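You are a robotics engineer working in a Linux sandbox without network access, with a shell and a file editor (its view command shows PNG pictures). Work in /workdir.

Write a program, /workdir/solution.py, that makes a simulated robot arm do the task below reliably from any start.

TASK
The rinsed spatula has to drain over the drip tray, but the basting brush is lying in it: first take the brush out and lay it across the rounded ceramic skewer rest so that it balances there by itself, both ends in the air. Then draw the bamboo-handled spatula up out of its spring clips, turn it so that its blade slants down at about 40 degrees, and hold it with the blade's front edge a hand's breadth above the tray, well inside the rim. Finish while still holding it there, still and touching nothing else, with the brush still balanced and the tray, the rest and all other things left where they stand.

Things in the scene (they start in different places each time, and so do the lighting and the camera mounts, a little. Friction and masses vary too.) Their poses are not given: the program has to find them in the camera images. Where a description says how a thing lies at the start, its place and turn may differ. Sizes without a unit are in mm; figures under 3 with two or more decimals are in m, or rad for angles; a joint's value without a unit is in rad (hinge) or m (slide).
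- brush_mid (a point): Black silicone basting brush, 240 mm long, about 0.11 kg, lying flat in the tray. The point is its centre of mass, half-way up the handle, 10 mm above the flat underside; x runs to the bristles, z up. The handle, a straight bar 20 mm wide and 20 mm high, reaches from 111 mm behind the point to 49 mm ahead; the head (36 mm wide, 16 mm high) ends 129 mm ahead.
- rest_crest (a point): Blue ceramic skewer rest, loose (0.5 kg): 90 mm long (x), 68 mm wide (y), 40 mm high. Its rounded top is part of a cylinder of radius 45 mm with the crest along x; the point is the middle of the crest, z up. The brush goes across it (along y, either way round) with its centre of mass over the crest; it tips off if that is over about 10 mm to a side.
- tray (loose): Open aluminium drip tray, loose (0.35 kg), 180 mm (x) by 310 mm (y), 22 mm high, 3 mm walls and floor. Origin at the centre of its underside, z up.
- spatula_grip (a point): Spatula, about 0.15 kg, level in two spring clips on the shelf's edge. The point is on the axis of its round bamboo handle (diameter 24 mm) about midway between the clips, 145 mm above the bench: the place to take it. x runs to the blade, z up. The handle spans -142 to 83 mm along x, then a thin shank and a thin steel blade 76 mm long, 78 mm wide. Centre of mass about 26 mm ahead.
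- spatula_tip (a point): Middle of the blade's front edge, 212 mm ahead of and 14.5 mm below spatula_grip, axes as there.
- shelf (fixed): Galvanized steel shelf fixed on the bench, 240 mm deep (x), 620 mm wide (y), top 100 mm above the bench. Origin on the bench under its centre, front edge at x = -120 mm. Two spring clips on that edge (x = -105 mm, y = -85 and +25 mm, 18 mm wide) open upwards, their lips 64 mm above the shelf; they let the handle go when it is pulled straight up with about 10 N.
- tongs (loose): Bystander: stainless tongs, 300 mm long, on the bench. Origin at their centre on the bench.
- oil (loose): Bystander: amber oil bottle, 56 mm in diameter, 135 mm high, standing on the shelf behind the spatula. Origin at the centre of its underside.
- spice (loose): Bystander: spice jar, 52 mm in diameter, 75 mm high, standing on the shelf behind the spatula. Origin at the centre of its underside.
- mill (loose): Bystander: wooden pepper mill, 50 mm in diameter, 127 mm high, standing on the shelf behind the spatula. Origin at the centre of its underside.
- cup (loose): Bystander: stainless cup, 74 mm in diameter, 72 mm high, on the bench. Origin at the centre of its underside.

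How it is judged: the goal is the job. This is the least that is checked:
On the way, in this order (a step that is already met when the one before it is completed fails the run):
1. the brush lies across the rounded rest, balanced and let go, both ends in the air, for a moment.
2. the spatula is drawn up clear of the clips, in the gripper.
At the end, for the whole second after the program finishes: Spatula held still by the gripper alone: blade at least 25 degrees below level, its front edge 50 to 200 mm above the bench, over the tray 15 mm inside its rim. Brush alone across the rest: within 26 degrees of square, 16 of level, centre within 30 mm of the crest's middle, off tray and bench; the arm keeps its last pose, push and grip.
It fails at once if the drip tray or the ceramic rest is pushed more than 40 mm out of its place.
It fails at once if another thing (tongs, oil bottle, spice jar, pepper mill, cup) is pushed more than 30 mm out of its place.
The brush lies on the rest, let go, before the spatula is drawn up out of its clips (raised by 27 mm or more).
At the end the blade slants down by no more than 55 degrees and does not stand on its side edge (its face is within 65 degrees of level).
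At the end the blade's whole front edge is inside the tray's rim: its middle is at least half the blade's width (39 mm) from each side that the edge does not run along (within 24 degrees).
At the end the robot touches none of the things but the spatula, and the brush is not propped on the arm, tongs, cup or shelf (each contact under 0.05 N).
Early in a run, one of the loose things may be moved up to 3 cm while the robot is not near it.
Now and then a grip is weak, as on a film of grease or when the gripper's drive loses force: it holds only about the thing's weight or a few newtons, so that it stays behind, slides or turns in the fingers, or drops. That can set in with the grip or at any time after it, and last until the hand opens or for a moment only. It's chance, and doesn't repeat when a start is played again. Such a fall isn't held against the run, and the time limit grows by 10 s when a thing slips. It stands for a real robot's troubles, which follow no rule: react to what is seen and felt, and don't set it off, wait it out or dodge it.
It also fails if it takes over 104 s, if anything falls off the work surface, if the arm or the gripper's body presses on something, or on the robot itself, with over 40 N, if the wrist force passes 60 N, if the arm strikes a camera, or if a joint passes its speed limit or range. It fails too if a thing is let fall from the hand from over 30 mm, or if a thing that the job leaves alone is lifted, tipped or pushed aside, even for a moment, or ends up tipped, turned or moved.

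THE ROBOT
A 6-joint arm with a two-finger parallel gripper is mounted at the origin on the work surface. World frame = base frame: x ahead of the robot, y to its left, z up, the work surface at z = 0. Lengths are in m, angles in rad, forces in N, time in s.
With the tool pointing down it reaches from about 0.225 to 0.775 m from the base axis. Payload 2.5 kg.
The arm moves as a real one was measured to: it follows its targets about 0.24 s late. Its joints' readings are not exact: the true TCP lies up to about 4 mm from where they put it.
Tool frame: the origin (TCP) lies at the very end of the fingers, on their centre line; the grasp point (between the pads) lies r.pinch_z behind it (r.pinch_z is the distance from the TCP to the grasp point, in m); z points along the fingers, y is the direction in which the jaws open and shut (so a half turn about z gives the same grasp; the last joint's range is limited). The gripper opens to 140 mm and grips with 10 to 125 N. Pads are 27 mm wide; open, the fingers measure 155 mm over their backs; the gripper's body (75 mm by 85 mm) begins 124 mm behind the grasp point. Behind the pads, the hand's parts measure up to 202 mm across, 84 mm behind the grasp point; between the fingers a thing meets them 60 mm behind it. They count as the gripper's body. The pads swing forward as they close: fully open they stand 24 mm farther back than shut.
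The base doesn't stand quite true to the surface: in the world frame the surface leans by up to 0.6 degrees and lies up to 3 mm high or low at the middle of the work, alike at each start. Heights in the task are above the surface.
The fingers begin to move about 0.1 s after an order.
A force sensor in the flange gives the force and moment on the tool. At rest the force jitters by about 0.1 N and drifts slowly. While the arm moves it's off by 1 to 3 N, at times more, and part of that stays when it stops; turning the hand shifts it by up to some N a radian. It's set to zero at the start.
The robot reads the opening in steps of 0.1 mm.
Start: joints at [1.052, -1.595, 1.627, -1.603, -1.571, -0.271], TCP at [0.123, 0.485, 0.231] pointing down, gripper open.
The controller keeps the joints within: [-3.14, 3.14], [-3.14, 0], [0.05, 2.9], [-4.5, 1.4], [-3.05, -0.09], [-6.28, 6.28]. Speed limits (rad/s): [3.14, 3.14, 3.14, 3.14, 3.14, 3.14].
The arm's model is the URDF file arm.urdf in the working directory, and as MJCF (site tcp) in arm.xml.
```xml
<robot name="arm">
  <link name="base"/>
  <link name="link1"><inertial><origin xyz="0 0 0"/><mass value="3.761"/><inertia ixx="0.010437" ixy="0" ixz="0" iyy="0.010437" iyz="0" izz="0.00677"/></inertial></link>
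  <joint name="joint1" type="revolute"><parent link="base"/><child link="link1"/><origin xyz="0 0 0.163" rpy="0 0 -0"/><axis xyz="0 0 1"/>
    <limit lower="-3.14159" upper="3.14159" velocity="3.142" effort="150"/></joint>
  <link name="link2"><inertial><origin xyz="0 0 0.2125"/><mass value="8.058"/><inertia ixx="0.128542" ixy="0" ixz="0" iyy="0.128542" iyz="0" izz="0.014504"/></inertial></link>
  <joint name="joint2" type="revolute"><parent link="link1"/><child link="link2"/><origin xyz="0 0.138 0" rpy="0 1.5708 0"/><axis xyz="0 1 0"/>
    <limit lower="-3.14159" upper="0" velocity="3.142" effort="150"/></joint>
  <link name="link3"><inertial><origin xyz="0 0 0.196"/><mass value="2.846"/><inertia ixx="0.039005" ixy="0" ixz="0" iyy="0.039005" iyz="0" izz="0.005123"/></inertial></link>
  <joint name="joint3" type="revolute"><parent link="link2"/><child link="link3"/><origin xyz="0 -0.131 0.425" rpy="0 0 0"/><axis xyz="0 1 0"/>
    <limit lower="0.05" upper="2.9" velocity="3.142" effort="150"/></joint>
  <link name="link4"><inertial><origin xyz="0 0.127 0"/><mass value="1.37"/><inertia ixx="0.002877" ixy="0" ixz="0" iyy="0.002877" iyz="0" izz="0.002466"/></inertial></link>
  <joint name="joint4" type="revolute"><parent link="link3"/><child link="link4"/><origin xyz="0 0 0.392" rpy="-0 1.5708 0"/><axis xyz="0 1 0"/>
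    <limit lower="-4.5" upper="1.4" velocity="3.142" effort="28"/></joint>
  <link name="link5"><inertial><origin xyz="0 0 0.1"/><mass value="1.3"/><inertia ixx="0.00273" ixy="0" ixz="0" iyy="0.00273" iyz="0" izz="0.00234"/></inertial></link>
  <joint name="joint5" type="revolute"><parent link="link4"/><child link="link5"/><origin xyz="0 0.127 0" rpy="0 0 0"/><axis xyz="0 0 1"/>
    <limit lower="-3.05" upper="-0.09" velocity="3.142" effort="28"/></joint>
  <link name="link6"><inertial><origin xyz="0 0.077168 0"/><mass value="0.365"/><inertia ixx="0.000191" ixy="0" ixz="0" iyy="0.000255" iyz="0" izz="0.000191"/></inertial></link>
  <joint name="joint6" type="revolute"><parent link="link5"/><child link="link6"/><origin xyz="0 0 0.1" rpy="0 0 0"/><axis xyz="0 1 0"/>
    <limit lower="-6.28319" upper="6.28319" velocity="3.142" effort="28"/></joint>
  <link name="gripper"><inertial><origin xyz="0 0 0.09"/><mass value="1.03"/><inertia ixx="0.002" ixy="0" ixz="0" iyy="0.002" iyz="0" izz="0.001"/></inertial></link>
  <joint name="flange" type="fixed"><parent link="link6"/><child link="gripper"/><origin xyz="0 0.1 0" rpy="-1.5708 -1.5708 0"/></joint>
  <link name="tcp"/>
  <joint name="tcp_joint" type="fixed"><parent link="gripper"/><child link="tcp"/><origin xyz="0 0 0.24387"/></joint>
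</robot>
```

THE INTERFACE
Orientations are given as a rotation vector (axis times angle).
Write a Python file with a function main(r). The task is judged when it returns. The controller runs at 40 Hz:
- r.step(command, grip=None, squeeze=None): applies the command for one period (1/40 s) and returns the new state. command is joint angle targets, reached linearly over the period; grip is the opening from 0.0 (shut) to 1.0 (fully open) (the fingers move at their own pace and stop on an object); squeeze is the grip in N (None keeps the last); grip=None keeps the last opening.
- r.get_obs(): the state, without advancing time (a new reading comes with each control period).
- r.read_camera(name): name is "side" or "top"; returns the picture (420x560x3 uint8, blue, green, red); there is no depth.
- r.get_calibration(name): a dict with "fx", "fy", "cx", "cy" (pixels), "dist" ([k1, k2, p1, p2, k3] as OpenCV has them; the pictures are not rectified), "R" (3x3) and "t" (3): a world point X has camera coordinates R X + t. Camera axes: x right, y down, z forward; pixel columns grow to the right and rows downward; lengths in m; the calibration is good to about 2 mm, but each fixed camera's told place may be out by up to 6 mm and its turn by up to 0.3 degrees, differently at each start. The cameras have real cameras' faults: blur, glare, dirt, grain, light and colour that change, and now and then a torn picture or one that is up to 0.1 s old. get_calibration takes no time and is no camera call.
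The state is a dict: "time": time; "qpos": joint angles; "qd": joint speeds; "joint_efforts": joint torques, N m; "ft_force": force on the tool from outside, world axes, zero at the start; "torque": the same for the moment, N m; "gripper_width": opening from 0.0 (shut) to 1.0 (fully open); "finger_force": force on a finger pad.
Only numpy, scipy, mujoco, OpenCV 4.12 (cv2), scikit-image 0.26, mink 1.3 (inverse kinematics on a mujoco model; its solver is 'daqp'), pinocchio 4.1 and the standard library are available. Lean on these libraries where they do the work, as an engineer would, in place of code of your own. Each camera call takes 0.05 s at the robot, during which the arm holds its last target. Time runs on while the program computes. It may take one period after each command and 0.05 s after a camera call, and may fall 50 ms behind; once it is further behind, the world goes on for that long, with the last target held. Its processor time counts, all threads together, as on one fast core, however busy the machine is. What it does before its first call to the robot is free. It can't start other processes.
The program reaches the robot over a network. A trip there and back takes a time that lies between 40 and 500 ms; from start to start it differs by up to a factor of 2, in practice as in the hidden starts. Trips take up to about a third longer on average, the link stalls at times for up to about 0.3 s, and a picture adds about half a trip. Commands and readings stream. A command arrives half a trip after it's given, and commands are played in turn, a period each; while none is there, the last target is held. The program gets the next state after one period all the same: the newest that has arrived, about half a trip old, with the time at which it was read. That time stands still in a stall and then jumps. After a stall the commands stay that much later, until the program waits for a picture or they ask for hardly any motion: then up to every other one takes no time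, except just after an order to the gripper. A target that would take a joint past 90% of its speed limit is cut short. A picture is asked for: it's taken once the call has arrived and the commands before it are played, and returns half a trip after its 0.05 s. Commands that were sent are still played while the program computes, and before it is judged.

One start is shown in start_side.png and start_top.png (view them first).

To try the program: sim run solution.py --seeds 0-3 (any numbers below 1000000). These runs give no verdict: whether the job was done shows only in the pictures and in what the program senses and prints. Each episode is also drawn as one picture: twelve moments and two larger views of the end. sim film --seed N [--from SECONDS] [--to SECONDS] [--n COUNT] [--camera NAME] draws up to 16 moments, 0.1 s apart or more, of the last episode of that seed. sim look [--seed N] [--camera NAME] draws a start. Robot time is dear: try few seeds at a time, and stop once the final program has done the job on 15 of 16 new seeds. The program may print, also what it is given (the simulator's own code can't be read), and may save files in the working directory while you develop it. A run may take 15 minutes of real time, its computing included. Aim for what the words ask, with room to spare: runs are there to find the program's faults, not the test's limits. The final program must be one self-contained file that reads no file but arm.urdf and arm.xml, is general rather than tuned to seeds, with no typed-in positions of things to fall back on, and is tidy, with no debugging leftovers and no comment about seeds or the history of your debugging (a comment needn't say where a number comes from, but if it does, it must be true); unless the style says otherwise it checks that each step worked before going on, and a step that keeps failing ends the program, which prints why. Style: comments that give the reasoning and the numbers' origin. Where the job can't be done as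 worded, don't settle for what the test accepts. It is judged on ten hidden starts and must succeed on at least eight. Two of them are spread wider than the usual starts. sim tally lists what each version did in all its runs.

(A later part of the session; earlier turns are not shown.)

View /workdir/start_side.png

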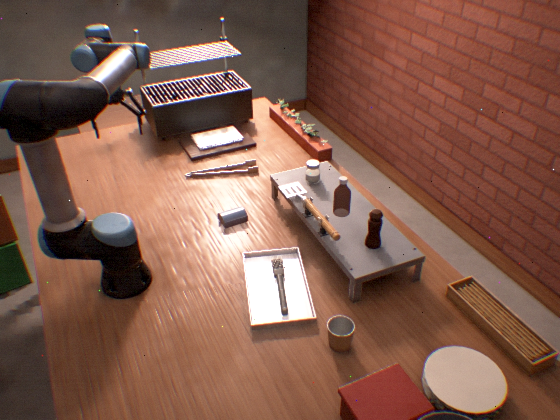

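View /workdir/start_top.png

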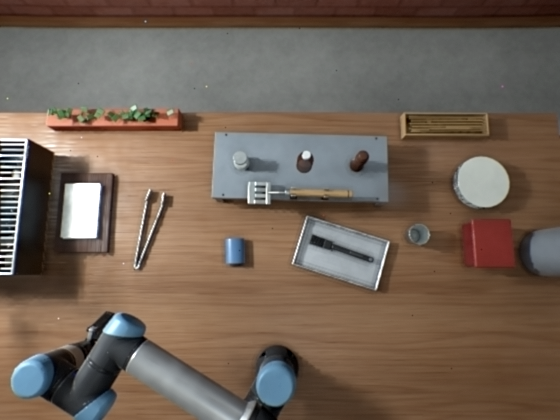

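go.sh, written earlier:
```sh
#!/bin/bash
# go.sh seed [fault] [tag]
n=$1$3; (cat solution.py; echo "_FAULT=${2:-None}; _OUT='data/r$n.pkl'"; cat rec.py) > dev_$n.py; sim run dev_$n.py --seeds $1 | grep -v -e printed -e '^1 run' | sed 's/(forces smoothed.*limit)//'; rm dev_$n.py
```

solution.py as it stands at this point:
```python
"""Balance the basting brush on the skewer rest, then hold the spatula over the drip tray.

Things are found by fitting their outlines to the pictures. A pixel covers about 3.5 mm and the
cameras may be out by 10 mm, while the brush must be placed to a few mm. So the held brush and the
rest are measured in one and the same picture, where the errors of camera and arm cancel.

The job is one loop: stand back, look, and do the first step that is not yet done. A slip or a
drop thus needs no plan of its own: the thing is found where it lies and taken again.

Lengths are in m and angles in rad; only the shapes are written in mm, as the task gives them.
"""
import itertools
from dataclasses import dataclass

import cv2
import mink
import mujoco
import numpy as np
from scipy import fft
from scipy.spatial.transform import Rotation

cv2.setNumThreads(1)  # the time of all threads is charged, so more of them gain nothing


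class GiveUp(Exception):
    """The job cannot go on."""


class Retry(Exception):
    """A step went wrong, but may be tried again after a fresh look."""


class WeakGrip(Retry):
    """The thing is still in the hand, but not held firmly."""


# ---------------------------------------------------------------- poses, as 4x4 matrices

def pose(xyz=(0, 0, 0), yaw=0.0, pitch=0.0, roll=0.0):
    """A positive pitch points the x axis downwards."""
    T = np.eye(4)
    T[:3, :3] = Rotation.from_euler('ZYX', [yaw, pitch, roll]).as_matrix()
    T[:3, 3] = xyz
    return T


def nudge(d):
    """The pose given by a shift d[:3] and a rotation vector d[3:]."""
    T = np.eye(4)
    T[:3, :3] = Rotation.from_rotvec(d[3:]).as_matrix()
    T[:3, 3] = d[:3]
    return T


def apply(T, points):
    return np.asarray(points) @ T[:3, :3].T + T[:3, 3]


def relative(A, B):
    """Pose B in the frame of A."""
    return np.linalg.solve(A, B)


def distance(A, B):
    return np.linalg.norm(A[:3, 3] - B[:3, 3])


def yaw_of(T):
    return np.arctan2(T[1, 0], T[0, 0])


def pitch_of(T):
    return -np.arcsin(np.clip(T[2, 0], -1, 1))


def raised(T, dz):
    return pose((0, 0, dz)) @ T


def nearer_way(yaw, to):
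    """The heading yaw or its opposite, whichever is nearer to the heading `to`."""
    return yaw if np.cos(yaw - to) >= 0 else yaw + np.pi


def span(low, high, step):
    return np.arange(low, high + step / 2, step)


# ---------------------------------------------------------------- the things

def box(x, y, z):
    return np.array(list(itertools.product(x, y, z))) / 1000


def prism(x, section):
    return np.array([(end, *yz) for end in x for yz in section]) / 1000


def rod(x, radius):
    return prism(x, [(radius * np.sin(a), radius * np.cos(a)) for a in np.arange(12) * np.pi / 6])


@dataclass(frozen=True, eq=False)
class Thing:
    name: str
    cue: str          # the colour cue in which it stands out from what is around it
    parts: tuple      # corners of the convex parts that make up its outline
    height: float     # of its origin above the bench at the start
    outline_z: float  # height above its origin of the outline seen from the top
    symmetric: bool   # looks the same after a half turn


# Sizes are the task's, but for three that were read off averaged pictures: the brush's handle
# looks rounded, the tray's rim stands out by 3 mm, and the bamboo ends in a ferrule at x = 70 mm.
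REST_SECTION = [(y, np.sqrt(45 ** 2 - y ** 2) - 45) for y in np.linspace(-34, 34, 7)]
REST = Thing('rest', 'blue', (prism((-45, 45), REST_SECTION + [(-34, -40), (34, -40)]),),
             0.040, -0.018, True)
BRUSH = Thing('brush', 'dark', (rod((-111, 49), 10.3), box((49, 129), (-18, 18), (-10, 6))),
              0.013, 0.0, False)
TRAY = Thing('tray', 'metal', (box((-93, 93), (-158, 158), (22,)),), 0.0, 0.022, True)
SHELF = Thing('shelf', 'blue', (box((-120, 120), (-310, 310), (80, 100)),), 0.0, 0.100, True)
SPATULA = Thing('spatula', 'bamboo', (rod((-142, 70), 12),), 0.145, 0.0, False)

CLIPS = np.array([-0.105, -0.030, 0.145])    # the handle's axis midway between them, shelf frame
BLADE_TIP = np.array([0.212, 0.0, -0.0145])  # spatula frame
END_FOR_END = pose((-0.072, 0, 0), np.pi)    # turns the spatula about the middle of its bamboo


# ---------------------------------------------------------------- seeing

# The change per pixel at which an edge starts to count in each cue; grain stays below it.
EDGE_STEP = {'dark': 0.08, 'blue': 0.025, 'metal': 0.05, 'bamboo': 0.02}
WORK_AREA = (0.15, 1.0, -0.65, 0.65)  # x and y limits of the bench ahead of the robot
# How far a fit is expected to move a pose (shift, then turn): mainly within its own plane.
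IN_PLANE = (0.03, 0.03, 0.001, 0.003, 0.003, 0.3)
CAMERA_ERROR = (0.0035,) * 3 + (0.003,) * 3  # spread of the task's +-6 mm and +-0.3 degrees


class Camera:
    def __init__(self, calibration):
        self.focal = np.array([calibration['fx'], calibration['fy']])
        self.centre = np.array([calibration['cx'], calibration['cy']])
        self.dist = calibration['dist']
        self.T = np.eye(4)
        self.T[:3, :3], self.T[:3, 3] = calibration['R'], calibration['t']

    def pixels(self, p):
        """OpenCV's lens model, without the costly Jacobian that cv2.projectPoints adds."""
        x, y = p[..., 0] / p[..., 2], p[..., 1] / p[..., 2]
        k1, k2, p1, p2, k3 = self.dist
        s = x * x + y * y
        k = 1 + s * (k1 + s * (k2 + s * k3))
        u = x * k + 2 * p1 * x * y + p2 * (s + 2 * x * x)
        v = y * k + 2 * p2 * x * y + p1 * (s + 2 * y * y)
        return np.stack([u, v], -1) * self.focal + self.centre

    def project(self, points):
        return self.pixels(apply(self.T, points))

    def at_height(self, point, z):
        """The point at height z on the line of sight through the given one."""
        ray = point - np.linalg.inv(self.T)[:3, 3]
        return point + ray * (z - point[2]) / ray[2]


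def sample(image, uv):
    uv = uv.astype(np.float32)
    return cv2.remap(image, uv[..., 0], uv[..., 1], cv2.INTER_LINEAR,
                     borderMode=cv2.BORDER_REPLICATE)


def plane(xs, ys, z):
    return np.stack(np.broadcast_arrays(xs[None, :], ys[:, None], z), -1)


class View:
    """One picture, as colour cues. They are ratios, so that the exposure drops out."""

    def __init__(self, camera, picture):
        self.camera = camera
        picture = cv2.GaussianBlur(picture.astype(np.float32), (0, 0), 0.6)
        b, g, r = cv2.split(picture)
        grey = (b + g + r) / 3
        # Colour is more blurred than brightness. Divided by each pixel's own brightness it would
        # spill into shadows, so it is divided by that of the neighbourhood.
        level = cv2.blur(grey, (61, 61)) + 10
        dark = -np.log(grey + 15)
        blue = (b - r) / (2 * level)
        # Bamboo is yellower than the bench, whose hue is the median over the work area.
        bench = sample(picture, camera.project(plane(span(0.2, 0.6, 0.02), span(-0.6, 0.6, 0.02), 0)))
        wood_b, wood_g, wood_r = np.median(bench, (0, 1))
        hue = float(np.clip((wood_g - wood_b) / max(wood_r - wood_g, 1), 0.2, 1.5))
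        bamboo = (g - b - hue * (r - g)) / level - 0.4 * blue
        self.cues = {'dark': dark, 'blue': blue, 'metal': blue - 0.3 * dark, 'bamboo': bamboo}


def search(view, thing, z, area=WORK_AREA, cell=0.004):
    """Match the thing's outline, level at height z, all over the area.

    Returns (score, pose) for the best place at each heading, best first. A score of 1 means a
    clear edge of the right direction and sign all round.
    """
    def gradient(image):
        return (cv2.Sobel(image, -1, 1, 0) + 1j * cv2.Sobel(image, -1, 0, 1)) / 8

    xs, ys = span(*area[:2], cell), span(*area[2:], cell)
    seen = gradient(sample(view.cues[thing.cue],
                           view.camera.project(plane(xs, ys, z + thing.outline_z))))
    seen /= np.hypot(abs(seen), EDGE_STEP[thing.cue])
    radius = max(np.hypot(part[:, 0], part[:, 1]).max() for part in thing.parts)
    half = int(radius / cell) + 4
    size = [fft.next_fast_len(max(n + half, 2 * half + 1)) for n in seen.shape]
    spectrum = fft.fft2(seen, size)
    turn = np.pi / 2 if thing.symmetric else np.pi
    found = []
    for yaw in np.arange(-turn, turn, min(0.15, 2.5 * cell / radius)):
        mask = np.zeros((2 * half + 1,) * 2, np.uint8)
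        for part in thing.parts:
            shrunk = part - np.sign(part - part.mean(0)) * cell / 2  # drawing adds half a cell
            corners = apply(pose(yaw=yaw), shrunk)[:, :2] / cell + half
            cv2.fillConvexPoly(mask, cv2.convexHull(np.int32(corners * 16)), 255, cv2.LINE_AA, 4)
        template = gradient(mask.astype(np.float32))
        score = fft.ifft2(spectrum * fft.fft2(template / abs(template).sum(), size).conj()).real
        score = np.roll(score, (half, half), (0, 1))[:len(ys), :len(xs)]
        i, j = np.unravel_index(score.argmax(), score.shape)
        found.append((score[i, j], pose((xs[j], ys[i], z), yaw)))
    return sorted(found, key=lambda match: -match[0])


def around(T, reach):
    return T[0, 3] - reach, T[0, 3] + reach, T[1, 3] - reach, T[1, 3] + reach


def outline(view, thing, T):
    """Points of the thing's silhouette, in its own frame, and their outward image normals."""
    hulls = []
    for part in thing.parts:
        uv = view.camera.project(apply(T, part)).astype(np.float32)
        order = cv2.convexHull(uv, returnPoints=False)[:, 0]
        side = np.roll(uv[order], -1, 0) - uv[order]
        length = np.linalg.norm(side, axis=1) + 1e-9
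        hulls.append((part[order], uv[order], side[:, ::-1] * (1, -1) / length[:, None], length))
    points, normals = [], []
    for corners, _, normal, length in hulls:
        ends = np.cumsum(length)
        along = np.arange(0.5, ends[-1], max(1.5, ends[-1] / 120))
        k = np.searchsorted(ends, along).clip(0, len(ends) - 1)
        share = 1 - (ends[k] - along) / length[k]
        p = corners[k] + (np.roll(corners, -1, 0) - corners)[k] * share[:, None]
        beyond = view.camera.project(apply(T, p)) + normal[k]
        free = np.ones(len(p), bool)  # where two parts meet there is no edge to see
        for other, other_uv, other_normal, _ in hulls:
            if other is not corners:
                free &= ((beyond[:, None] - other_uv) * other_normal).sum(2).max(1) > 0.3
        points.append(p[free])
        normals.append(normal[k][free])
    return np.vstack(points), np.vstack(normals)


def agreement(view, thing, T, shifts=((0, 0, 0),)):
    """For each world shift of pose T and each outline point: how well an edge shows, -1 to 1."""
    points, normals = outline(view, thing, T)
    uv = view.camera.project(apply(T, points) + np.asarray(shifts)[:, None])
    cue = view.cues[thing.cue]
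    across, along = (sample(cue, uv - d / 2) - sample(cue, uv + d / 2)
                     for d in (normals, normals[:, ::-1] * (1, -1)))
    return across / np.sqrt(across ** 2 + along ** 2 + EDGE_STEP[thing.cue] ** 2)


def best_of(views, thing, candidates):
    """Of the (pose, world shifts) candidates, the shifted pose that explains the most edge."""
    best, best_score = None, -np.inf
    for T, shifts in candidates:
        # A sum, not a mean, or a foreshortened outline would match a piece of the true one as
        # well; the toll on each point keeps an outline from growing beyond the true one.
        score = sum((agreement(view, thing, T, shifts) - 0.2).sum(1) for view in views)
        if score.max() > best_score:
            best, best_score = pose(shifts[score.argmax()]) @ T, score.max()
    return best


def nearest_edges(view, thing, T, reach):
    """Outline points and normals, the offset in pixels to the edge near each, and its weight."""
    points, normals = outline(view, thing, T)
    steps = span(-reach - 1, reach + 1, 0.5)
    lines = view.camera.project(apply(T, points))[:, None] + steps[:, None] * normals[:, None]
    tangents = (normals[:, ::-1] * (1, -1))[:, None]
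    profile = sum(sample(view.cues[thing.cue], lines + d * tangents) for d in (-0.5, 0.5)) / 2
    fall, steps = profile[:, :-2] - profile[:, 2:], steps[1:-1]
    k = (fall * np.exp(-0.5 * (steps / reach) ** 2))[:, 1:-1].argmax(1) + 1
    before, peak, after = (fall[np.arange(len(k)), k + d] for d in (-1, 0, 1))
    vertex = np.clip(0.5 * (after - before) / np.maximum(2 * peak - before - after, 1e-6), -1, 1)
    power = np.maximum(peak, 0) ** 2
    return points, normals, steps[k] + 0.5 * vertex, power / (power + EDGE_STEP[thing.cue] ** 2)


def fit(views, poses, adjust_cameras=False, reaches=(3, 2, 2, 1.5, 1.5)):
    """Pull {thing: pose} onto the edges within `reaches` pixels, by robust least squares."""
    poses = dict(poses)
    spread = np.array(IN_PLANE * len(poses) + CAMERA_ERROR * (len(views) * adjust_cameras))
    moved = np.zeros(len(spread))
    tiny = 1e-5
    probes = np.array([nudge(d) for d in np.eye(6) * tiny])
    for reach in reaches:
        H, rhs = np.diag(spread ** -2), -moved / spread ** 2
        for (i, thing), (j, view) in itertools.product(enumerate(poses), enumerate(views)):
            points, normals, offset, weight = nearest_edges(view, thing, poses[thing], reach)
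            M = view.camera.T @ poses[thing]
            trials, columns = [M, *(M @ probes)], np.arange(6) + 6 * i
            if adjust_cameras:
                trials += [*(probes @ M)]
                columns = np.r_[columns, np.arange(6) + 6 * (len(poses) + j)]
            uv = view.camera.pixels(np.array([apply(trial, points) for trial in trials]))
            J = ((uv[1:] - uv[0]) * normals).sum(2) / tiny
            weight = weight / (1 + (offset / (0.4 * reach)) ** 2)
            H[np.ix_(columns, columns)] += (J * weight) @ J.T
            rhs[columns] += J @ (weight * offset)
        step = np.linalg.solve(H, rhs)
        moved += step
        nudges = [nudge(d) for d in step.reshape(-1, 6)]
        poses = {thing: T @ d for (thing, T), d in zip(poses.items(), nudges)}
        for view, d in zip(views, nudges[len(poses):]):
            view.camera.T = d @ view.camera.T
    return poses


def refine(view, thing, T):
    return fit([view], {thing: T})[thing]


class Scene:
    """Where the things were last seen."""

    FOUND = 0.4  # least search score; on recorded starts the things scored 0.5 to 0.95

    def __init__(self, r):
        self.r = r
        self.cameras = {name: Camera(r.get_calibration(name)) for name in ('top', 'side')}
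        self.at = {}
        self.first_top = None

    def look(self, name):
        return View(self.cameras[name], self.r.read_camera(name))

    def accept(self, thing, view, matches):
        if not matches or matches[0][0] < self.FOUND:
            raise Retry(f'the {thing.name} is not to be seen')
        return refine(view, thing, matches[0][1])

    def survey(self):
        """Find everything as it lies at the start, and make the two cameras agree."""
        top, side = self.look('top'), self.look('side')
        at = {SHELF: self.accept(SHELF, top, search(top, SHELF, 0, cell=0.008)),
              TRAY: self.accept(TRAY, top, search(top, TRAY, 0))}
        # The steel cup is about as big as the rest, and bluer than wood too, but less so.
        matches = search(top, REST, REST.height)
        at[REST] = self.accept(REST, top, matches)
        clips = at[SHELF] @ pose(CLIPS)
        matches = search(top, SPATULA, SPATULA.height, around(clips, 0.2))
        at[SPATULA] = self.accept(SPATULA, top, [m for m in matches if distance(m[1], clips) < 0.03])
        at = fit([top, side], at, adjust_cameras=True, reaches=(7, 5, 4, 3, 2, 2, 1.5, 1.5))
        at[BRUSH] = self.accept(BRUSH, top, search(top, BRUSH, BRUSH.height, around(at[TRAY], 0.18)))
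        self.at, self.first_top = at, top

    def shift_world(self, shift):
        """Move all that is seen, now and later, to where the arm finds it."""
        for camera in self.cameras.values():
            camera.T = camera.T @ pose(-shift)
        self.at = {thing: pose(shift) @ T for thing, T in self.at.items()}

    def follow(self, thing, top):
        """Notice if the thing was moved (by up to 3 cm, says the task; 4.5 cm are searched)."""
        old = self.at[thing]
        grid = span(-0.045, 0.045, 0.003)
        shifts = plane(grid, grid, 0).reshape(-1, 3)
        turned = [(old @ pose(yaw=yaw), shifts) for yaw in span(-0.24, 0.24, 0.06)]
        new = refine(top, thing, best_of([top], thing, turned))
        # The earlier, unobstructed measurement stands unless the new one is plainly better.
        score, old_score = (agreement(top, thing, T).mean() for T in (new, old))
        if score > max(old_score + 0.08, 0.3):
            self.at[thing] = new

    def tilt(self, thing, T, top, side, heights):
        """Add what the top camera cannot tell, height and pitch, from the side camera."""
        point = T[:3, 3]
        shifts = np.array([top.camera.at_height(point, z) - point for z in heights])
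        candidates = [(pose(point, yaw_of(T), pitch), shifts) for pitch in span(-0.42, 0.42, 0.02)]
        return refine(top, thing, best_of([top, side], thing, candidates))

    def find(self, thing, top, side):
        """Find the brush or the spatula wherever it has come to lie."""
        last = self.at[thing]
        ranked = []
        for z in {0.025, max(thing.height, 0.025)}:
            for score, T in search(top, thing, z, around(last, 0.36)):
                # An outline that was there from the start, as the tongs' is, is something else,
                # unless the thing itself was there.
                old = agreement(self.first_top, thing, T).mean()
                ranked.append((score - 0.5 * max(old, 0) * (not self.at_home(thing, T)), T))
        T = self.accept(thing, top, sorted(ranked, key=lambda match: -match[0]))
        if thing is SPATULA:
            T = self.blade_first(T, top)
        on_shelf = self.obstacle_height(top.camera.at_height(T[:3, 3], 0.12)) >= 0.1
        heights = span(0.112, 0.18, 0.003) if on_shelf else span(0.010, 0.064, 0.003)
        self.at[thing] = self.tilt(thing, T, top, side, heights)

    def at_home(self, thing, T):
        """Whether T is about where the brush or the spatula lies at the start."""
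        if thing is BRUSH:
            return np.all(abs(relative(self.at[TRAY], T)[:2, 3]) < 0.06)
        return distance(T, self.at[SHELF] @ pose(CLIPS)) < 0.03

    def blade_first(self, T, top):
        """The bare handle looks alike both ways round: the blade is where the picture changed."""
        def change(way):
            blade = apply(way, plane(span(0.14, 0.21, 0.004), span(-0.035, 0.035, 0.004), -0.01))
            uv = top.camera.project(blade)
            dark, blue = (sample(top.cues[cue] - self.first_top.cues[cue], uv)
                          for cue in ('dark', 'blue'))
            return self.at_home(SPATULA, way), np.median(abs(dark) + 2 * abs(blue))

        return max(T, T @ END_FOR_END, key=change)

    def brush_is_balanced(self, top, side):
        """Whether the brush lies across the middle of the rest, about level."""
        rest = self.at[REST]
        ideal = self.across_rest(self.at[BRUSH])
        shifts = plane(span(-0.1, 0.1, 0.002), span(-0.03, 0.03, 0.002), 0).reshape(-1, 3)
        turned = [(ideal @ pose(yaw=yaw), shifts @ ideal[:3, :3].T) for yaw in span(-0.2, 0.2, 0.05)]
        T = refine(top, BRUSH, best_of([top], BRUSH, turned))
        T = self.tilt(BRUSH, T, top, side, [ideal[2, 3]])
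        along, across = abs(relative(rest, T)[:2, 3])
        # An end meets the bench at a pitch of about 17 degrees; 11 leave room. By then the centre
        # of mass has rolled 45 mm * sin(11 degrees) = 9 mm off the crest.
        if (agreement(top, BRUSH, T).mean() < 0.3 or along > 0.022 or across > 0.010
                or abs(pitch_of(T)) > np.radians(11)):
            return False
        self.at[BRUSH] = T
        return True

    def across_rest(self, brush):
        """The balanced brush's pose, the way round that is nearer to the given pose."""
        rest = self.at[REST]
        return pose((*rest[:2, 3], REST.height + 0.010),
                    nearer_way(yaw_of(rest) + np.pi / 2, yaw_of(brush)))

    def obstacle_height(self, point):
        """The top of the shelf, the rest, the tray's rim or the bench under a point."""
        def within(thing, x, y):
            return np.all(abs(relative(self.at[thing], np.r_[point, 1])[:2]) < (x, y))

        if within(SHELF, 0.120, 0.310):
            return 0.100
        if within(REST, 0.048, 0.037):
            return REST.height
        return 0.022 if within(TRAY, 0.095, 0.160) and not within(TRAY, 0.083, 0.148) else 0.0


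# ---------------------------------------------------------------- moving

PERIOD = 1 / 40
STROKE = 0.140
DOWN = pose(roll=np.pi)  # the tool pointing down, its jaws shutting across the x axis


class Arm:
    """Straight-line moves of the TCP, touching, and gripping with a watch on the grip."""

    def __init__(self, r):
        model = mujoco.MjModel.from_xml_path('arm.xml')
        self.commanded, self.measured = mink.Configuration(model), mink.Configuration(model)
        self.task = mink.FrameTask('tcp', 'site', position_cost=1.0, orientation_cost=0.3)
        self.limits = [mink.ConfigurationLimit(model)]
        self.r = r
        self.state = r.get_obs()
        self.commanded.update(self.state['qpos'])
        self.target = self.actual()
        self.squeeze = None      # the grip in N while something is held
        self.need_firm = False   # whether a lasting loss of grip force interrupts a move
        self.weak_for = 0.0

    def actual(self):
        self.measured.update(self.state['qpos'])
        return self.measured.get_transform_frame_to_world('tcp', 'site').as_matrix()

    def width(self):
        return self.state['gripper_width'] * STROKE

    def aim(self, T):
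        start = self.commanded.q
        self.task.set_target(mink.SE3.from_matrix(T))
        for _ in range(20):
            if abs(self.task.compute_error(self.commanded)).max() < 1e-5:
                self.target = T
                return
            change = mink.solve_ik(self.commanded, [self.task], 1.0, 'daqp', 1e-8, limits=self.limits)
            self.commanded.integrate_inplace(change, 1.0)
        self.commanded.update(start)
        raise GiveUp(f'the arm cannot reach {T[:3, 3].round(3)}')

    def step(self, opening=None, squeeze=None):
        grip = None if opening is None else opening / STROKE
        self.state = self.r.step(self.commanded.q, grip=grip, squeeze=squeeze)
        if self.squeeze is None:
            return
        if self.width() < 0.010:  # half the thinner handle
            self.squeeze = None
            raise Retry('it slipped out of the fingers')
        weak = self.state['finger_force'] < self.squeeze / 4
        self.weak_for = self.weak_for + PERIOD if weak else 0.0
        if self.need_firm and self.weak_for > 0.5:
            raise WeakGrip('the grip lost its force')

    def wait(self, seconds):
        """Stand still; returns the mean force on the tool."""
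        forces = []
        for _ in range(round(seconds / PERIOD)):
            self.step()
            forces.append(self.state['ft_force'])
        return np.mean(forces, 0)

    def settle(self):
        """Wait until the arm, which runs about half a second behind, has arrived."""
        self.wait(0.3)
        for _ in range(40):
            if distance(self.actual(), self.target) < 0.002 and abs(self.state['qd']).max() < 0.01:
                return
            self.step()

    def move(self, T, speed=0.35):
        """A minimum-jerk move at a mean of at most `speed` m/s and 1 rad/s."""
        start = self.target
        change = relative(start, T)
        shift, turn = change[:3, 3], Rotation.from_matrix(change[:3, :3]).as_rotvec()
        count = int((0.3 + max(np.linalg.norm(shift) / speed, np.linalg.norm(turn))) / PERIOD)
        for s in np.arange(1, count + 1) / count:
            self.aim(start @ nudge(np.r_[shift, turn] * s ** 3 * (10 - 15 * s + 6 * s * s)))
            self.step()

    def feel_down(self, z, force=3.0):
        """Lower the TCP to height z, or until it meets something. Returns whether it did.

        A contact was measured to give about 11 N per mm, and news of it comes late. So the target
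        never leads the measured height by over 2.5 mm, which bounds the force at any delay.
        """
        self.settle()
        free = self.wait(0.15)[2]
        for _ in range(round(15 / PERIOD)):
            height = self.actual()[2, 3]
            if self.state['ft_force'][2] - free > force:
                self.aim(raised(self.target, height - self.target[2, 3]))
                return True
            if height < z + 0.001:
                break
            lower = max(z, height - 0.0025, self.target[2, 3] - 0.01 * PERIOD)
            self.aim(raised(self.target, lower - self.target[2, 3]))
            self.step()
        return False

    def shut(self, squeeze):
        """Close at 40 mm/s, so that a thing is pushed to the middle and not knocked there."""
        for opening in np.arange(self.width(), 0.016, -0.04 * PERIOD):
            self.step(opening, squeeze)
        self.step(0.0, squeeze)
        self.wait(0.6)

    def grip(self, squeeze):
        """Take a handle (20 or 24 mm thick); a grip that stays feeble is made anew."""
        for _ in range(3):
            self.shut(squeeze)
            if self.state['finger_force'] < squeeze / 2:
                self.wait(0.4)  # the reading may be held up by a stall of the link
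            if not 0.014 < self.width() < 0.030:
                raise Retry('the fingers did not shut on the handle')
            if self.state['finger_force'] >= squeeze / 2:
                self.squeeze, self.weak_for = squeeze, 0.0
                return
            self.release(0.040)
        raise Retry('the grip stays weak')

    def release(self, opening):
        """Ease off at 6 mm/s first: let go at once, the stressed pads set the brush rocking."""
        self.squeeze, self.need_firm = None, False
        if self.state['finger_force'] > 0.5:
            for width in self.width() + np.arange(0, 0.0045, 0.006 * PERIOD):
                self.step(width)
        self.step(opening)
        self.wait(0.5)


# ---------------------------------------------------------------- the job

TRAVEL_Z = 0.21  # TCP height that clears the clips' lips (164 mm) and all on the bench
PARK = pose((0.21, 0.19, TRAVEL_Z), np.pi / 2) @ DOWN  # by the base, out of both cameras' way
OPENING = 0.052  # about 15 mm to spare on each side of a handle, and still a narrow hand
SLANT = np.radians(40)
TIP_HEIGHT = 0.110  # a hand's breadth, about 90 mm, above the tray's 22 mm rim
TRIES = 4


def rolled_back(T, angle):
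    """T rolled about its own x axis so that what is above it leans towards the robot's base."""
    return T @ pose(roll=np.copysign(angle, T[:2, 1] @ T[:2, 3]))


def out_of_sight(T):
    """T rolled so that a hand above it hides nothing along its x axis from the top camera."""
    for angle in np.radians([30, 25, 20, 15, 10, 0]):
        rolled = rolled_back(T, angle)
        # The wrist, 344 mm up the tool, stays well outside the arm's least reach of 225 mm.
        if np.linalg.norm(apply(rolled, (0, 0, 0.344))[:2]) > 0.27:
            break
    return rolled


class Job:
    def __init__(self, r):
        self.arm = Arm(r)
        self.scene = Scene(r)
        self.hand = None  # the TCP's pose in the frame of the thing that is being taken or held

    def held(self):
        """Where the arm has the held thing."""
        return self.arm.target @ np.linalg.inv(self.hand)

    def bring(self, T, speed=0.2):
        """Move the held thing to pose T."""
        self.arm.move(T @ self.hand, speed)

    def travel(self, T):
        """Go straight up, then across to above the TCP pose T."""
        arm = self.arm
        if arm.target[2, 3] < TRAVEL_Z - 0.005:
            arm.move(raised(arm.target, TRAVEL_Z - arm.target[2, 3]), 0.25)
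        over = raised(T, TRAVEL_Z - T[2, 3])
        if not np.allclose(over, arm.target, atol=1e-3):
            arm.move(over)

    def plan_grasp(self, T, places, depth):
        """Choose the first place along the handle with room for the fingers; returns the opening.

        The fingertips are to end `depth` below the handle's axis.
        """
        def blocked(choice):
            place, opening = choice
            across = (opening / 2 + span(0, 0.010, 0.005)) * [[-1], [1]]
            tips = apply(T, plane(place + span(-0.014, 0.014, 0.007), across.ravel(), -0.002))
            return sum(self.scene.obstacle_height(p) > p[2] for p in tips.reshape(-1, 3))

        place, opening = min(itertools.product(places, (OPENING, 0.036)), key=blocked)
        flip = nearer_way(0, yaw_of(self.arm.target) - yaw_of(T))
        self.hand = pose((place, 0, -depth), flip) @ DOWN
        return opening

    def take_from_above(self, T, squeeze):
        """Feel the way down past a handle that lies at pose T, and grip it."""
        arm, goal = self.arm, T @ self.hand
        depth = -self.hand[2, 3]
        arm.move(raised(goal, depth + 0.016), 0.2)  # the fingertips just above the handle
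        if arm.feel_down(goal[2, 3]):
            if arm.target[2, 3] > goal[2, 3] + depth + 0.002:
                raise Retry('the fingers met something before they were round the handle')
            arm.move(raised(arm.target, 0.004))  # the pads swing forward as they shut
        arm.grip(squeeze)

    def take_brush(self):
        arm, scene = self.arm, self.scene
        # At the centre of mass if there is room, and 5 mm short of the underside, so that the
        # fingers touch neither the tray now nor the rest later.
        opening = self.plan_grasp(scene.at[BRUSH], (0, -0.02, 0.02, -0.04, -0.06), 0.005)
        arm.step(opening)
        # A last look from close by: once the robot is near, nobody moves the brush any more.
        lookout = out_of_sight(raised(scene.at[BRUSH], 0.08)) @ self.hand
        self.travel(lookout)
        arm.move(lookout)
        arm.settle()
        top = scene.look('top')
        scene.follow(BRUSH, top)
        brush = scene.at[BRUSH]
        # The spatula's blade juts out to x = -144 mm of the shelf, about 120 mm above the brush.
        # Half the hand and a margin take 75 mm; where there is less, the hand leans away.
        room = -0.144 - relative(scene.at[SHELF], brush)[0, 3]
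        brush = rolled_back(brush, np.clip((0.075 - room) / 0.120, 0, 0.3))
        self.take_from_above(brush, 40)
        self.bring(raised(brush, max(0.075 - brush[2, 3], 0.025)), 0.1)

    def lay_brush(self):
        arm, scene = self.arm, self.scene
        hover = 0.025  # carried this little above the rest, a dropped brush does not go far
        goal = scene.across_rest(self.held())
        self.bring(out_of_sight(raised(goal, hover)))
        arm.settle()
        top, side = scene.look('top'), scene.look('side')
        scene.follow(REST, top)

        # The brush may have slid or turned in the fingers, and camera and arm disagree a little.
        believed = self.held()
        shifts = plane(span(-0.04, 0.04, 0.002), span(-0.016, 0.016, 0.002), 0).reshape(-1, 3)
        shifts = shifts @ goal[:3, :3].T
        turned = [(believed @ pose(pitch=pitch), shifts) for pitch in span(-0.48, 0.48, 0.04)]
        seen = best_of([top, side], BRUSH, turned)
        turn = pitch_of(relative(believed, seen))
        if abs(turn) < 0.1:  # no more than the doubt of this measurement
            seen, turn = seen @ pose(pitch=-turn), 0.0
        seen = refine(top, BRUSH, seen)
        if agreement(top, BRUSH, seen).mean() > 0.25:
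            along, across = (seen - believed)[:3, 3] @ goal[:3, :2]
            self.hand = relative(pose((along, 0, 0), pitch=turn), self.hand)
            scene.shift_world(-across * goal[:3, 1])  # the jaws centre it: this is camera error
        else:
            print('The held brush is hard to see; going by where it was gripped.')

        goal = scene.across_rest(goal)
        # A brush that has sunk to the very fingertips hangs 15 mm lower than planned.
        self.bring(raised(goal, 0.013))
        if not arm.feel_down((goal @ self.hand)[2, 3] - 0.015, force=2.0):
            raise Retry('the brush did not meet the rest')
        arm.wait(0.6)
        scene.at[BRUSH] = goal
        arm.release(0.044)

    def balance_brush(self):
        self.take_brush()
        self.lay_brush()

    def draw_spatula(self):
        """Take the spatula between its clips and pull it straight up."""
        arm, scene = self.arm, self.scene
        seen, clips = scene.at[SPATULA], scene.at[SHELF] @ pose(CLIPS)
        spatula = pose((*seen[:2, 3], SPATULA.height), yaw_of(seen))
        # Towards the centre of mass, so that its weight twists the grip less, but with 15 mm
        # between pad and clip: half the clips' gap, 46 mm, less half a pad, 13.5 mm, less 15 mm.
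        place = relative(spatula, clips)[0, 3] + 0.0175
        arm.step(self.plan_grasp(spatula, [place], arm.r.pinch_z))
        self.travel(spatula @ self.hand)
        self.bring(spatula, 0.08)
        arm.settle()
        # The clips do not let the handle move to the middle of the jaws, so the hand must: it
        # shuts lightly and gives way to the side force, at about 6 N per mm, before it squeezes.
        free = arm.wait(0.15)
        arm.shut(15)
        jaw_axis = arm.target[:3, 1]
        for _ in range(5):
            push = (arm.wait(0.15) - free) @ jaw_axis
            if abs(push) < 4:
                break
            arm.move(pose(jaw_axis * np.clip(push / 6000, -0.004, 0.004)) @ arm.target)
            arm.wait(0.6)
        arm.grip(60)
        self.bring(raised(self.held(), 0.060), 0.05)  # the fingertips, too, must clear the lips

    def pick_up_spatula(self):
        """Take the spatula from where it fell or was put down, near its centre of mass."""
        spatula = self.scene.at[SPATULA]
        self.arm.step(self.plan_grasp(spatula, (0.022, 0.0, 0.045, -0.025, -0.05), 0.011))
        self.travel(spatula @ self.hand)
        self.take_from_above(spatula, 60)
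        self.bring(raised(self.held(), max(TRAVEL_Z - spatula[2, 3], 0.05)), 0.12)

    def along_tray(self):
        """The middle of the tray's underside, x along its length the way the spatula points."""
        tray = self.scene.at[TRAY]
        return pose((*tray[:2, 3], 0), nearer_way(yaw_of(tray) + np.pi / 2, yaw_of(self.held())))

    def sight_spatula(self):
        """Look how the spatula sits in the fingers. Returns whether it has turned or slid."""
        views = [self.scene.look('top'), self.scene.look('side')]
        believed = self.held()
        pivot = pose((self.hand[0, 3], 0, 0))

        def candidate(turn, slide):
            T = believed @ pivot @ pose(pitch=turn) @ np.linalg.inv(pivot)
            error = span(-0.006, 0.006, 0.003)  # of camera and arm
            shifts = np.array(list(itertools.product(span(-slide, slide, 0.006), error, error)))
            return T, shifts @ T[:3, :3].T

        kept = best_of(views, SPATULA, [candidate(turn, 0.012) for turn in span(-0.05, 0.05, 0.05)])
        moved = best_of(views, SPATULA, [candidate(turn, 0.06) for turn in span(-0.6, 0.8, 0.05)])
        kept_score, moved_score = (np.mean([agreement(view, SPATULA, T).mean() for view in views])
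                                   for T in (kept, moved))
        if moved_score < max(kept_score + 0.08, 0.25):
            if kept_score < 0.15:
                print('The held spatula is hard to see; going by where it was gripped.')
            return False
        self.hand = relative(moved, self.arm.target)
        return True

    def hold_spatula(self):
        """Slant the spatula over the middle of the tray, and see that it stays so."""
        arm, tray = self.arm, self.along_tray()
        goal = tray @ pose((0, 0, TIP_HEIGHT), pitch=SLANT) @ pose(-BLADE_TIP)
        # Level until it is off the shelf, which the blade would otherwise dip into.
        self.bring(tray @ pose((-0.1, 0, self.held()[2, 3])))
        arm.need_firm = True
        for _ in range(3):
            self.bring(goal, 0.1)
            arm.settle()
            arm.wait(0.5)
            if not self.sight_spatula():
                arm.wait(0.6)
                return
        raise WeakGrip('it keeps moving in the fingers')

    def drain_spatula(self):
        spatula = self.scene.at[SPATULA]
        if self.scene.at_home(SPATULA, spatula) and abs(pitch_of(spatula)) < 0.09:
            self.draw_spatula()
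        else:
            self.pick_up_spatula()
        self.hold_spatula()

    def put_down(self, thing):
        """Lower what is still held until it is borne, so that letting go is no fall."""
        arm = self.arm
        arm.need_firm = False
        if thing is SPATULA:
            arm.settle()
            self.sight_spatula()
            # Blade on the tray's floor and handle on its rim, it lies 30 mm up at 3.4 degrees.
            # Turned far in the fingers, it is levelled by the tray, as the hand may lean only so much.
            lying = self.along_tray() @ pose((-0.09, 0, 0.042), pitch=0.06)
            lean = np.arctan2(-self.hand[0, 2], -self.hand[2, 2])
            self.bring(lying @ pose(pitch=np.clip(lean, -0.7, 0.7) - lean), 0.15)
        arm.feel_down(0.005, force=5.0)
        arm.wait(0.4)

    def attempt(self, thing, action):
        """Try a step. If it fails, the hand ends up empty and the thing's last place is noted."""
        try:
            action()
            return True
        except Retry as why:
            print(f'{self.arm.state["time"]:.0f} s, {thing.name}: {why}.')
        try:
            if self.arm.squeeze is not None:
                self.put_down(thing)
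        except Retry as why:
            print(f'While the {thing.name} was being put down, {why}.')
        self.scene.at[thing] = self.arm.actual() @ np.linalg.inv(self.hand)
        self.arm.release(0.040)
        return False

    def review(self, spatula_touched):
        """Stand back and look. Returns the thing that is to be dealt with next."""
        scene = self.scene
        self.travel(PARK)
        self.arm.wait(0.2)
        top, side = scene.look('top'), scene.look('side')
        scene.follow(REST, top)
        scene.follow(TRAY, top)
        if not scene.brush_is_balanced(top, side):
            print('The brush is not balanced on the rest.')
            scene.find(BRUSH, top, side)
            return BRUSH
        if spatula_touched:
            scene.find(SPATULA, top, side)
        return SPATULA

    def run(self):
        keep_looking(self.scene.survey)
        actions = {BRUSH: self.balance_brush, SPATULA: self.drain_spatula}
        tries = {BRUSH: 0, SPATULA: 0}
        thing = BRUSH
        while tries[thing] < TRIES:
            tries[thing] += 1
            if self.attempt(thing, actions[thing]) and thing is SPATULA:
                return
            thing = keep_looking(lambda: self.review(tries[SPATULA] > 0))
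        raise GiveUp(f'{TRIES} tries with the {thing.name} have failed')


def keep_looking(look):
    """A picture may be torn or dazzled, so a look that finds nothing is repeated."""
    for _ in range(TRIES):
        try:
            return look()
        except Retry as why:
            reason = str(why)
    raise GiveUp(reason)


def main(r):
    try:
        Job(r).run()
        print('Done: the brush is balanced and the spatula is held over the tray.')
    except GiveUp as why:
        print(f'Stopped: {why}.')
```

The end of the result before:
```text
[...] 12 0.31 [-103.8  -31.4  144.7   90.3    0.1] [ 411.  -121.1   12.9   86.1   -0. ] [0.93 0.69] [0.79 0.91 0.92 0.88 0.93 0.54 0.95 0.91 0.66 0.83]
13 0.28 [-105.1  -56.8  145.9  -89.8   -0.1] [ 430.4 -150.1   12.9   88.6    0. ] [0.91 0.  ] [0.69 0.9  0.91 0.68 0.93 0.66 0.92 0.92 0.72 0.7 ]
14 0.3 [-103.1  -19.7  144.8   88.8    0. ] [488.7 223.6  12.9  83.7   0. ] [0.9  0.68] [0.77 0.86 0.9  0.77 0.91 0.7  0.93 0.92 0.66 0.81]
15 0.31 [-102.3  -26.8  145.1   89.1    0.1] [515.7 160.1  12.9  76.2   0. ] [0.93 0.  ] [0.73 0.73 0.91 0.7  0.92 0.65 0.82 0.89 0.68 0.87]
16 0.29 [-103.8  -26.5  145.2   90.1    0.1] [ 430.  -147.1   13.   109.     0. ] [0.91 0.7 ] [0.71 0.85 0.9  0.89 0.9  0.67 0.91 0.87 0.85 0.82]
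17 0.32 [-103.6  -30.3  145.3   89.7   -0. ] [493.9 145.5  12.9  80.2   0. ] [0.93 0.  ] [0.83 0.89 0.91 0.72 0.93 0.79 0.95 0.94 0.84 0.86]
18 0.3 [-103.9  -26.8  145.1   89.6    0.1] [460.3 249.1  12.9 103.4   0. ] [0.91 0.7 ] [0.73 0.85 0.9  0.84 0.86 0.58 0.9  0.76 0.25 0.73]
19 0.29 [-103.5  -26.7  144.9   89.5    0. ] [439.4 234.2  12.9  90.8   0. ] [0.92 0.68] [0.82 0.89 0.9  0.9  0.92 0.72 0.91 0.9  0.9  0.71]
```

```bash
cd /workdir; python3 - <<'E'
s=open('solution.py').read()
def rep(a,b):
    global s
    assert s.count(a)==1,a
    s=s.replace(a,b)
rep('''        matches = search(top, REST, REST.height)
        at[REST] = self.accept(REST, top, matches)
''','''        face = plane(span(-0.03, 0.03, 0.005), span(-0.02, 0.02, 0.005), 0)
        at[REST] = self.accept(REST, top, [
            (score + sample(top.cues['blue'], top.camera.project(apply(T, face))).mean(), T)
            for score, T in search(top, REST, REST.height)])
''')
rep('''        matches = search(top, SPATULA, SPATULA.height, around(clips, 0.2))
        at[SPATULA] = self.accept(SPATULA, top, [m for m in matches if distance(m[1], clips) < 0.03])
''','''        handle = self.accept(SPATULA, top, search(top, SPATULA, SPATULA.height, around(clips, 0.2)))
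        at[SPATULA] = min(handle, handle @ END_FOR_END, key=lambda T: distance(T, clips))
''')
rep('''        if not matches or matches[0][0] < self.FOUND:
            raise Retry(f'the {thing.name} is not to be seen')
        return refine(view, thing, matches[0][1])''','''        score, T = max(matches, key=lambda match: match[0])
        if score < self.FOUND:
            raise Retry(f'the {thing.name} is not to be seen')
        return refine(view, thing, T)''')
rep("sorted(ranked, key=lambda match: -match[0])","ranked")
rep("sorted(found, key=lambda match: -match[0])","found")
rep("at each heading, best first.","at each heading.")
rep("spatula = pose((*seen[:2, 3], SPATULA.height), yaw_of(seen))","""spatula = pose((*seen[:2, 3], SPATULA.height),
                       nearer_way(yaw_of(clips) + np.pi / 2, yaw_of(seen)))""")
open('solution.py','w').write(s)
E
cat > an.py <<'E'
from solution import *
import solution as S, pickle,sys
np.set_printoptions(precision=2,suppress=True,linewidth=200)
f=lambda T:np.r_[T[:3,3]*1000,np.degrees([yaw_of(T),pitch_of(T)])].round(1)
TH={t.name:t for t in(REST,BRUSH,TRAY,SHELF,SPATULA)}
def view(d,p):
    c=Camera(d['cal'][p['cam']]);c.T=p['camT'];v=View(c,p['pic']);v.pic=p['pic'];return v
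def draw(v,items,at,w=100,h=76,k=3,txt=''):
    u=np.int32(v.camera.project(at[:3,3]));x0,y0=max(u[0]-w//2,0),max(u[1]-h//2,0)
    im=v.pic[y0:y0+h,x0:x0+w];g=np.log(.5)/np.log(im.mean()/255);im=(255*(im/255)**min(g,1.5)).astype('u1')
    im=cv2.resize(im,(w*k,h*k),interpolation=cv2.INTER_CUBIC)
    for m,T in items:
        p,n=outline(v,m,T)
        for u in v.camera.project(apply(T,p[::2])): cv2.circle(im,tuple(np.int32(np.round((u-(x0,y0)+.5)*k-.5))),0,(0,255,0),-1)
    cv2.putText(im,txt,(2,12),0,.45,(0,255,255));return im
if __name__=='__main__':
  rows=[]
  for n in sys.argv[1:]:
    d=pickle.load(open(f'data/r{n}.pkl','rb'));P=d['pics'];o=[]
    print('==',n,'moved',{k:round(distance(P[2]['at'][k]@np.eye(4),pose(P[2]['at']['shelf'][:3,3]-d['at']['shelf'][:3,3])@d['at'][k])*1e3) for k in('rest','tray')})
    for i,p in enumerate(P):
        if p['cam']!='top' or p['who'] in('survey','take_brush'):continue
        V=[view(d,p),view(d,P[i+1])];nx=P[i+2] if i+2<len(P) else None;at=nx['at'] if nx else d['at']
        if p['who']=='lay_brush':
            b=p['T']@np.linalg.inv(p['hand']);sh=p['at']['shelf'][:3,3]-at['shelf'][:3,3];T=pose(sh)@p['T']@np.linalg.inv(nx['hand']);m=BRUSH;x=np.r_[f(relative(b,T)),sh*1e3]
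        elif p['who']=='review': T=at['brush'];m=BRUSH;x=f(relative(at['rest'],T))
        else: T=p['T']@np.linalg.inv(p['hand']);m=SPATULA;x=f(T)
        print('  %.0f'%p['t'],p['who'],x,np.array([agreement(v,m,T).mean() for v in V]))
        o+=[draw(v,[(m,T)],T@pose((.03*(m is SPATULA),0,0)),txt=f"{n} {p['who']} {p['t']:.0f}") for v in V]
    o+=[o[0]*0]*(-len(o)%6);rows+=[np.hstack(o[i:i+6]) for i in range(0,len(o),6)]
  cv2.imwrite('m.png',np.vstack(rows))
E
for s in 0 15 11; do ./go.sh $s; done; python3 an.py 0 15 11
```

View /workdir/m.png

```text
seed 0: stopped at 104.01 s: out of time (104.01 s, 2.81 s of it while the program computed)
  peaks : {'wrist_N': 52.27, 'joint_speed': 0.84}
    [0 take_brush] [13 lay_brush] [23 review] The brush is not balanced on the rest.
    [25 take_brush] [37 lay_brush] [45 review] The brush is not balanced on the rest.
    [48 take_brush] [60 lay_brush] 79 s, brush: the brush did not meet the rest.
    [79 put_down] [97 review] The brush is not balanced on the rest.
    [100 take_brush] 
seed 0 drawn, picture: /workdir/pics/film_24_0.png
seed 15: ran (43.27 s, 1.13 s of it while the program computed)
  peaks : {'wrist_N': 19.21, 'joint_speed': 0.47}
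    [0 take_brush] [14 lay_brush] [25 review] [28 draw_spatula] [40 sight_spatula] DONE
seed 15 drawn, picture: /workdir/pics/film_25_15.png
seed 11: ran (42.56 s, 1.08 s of it while the program computed)
  peaks : {'wrist_N': 21.67, 'joint_speed': 0.4}
    [0 take_brush] [13 lay_brush] [24 review] [27 draw_spatula] [39 sight_spatula] DONE
seed 11 drawn, picture: /workdir/pics/film_26_11.png
Traceback (most recent call last):
  File "/workdir/an.py", line 19, in <module>
    d=pickle.load(open(f'data/r{n}.pkl','rb'));P=d['pics'];o=[]
                  ~~~~^^^^^^^^^^^^^^^^^^^^^^^
FileNotFoundError: [Errno 2] No such file or directory: 'data/r0.pkl'
```

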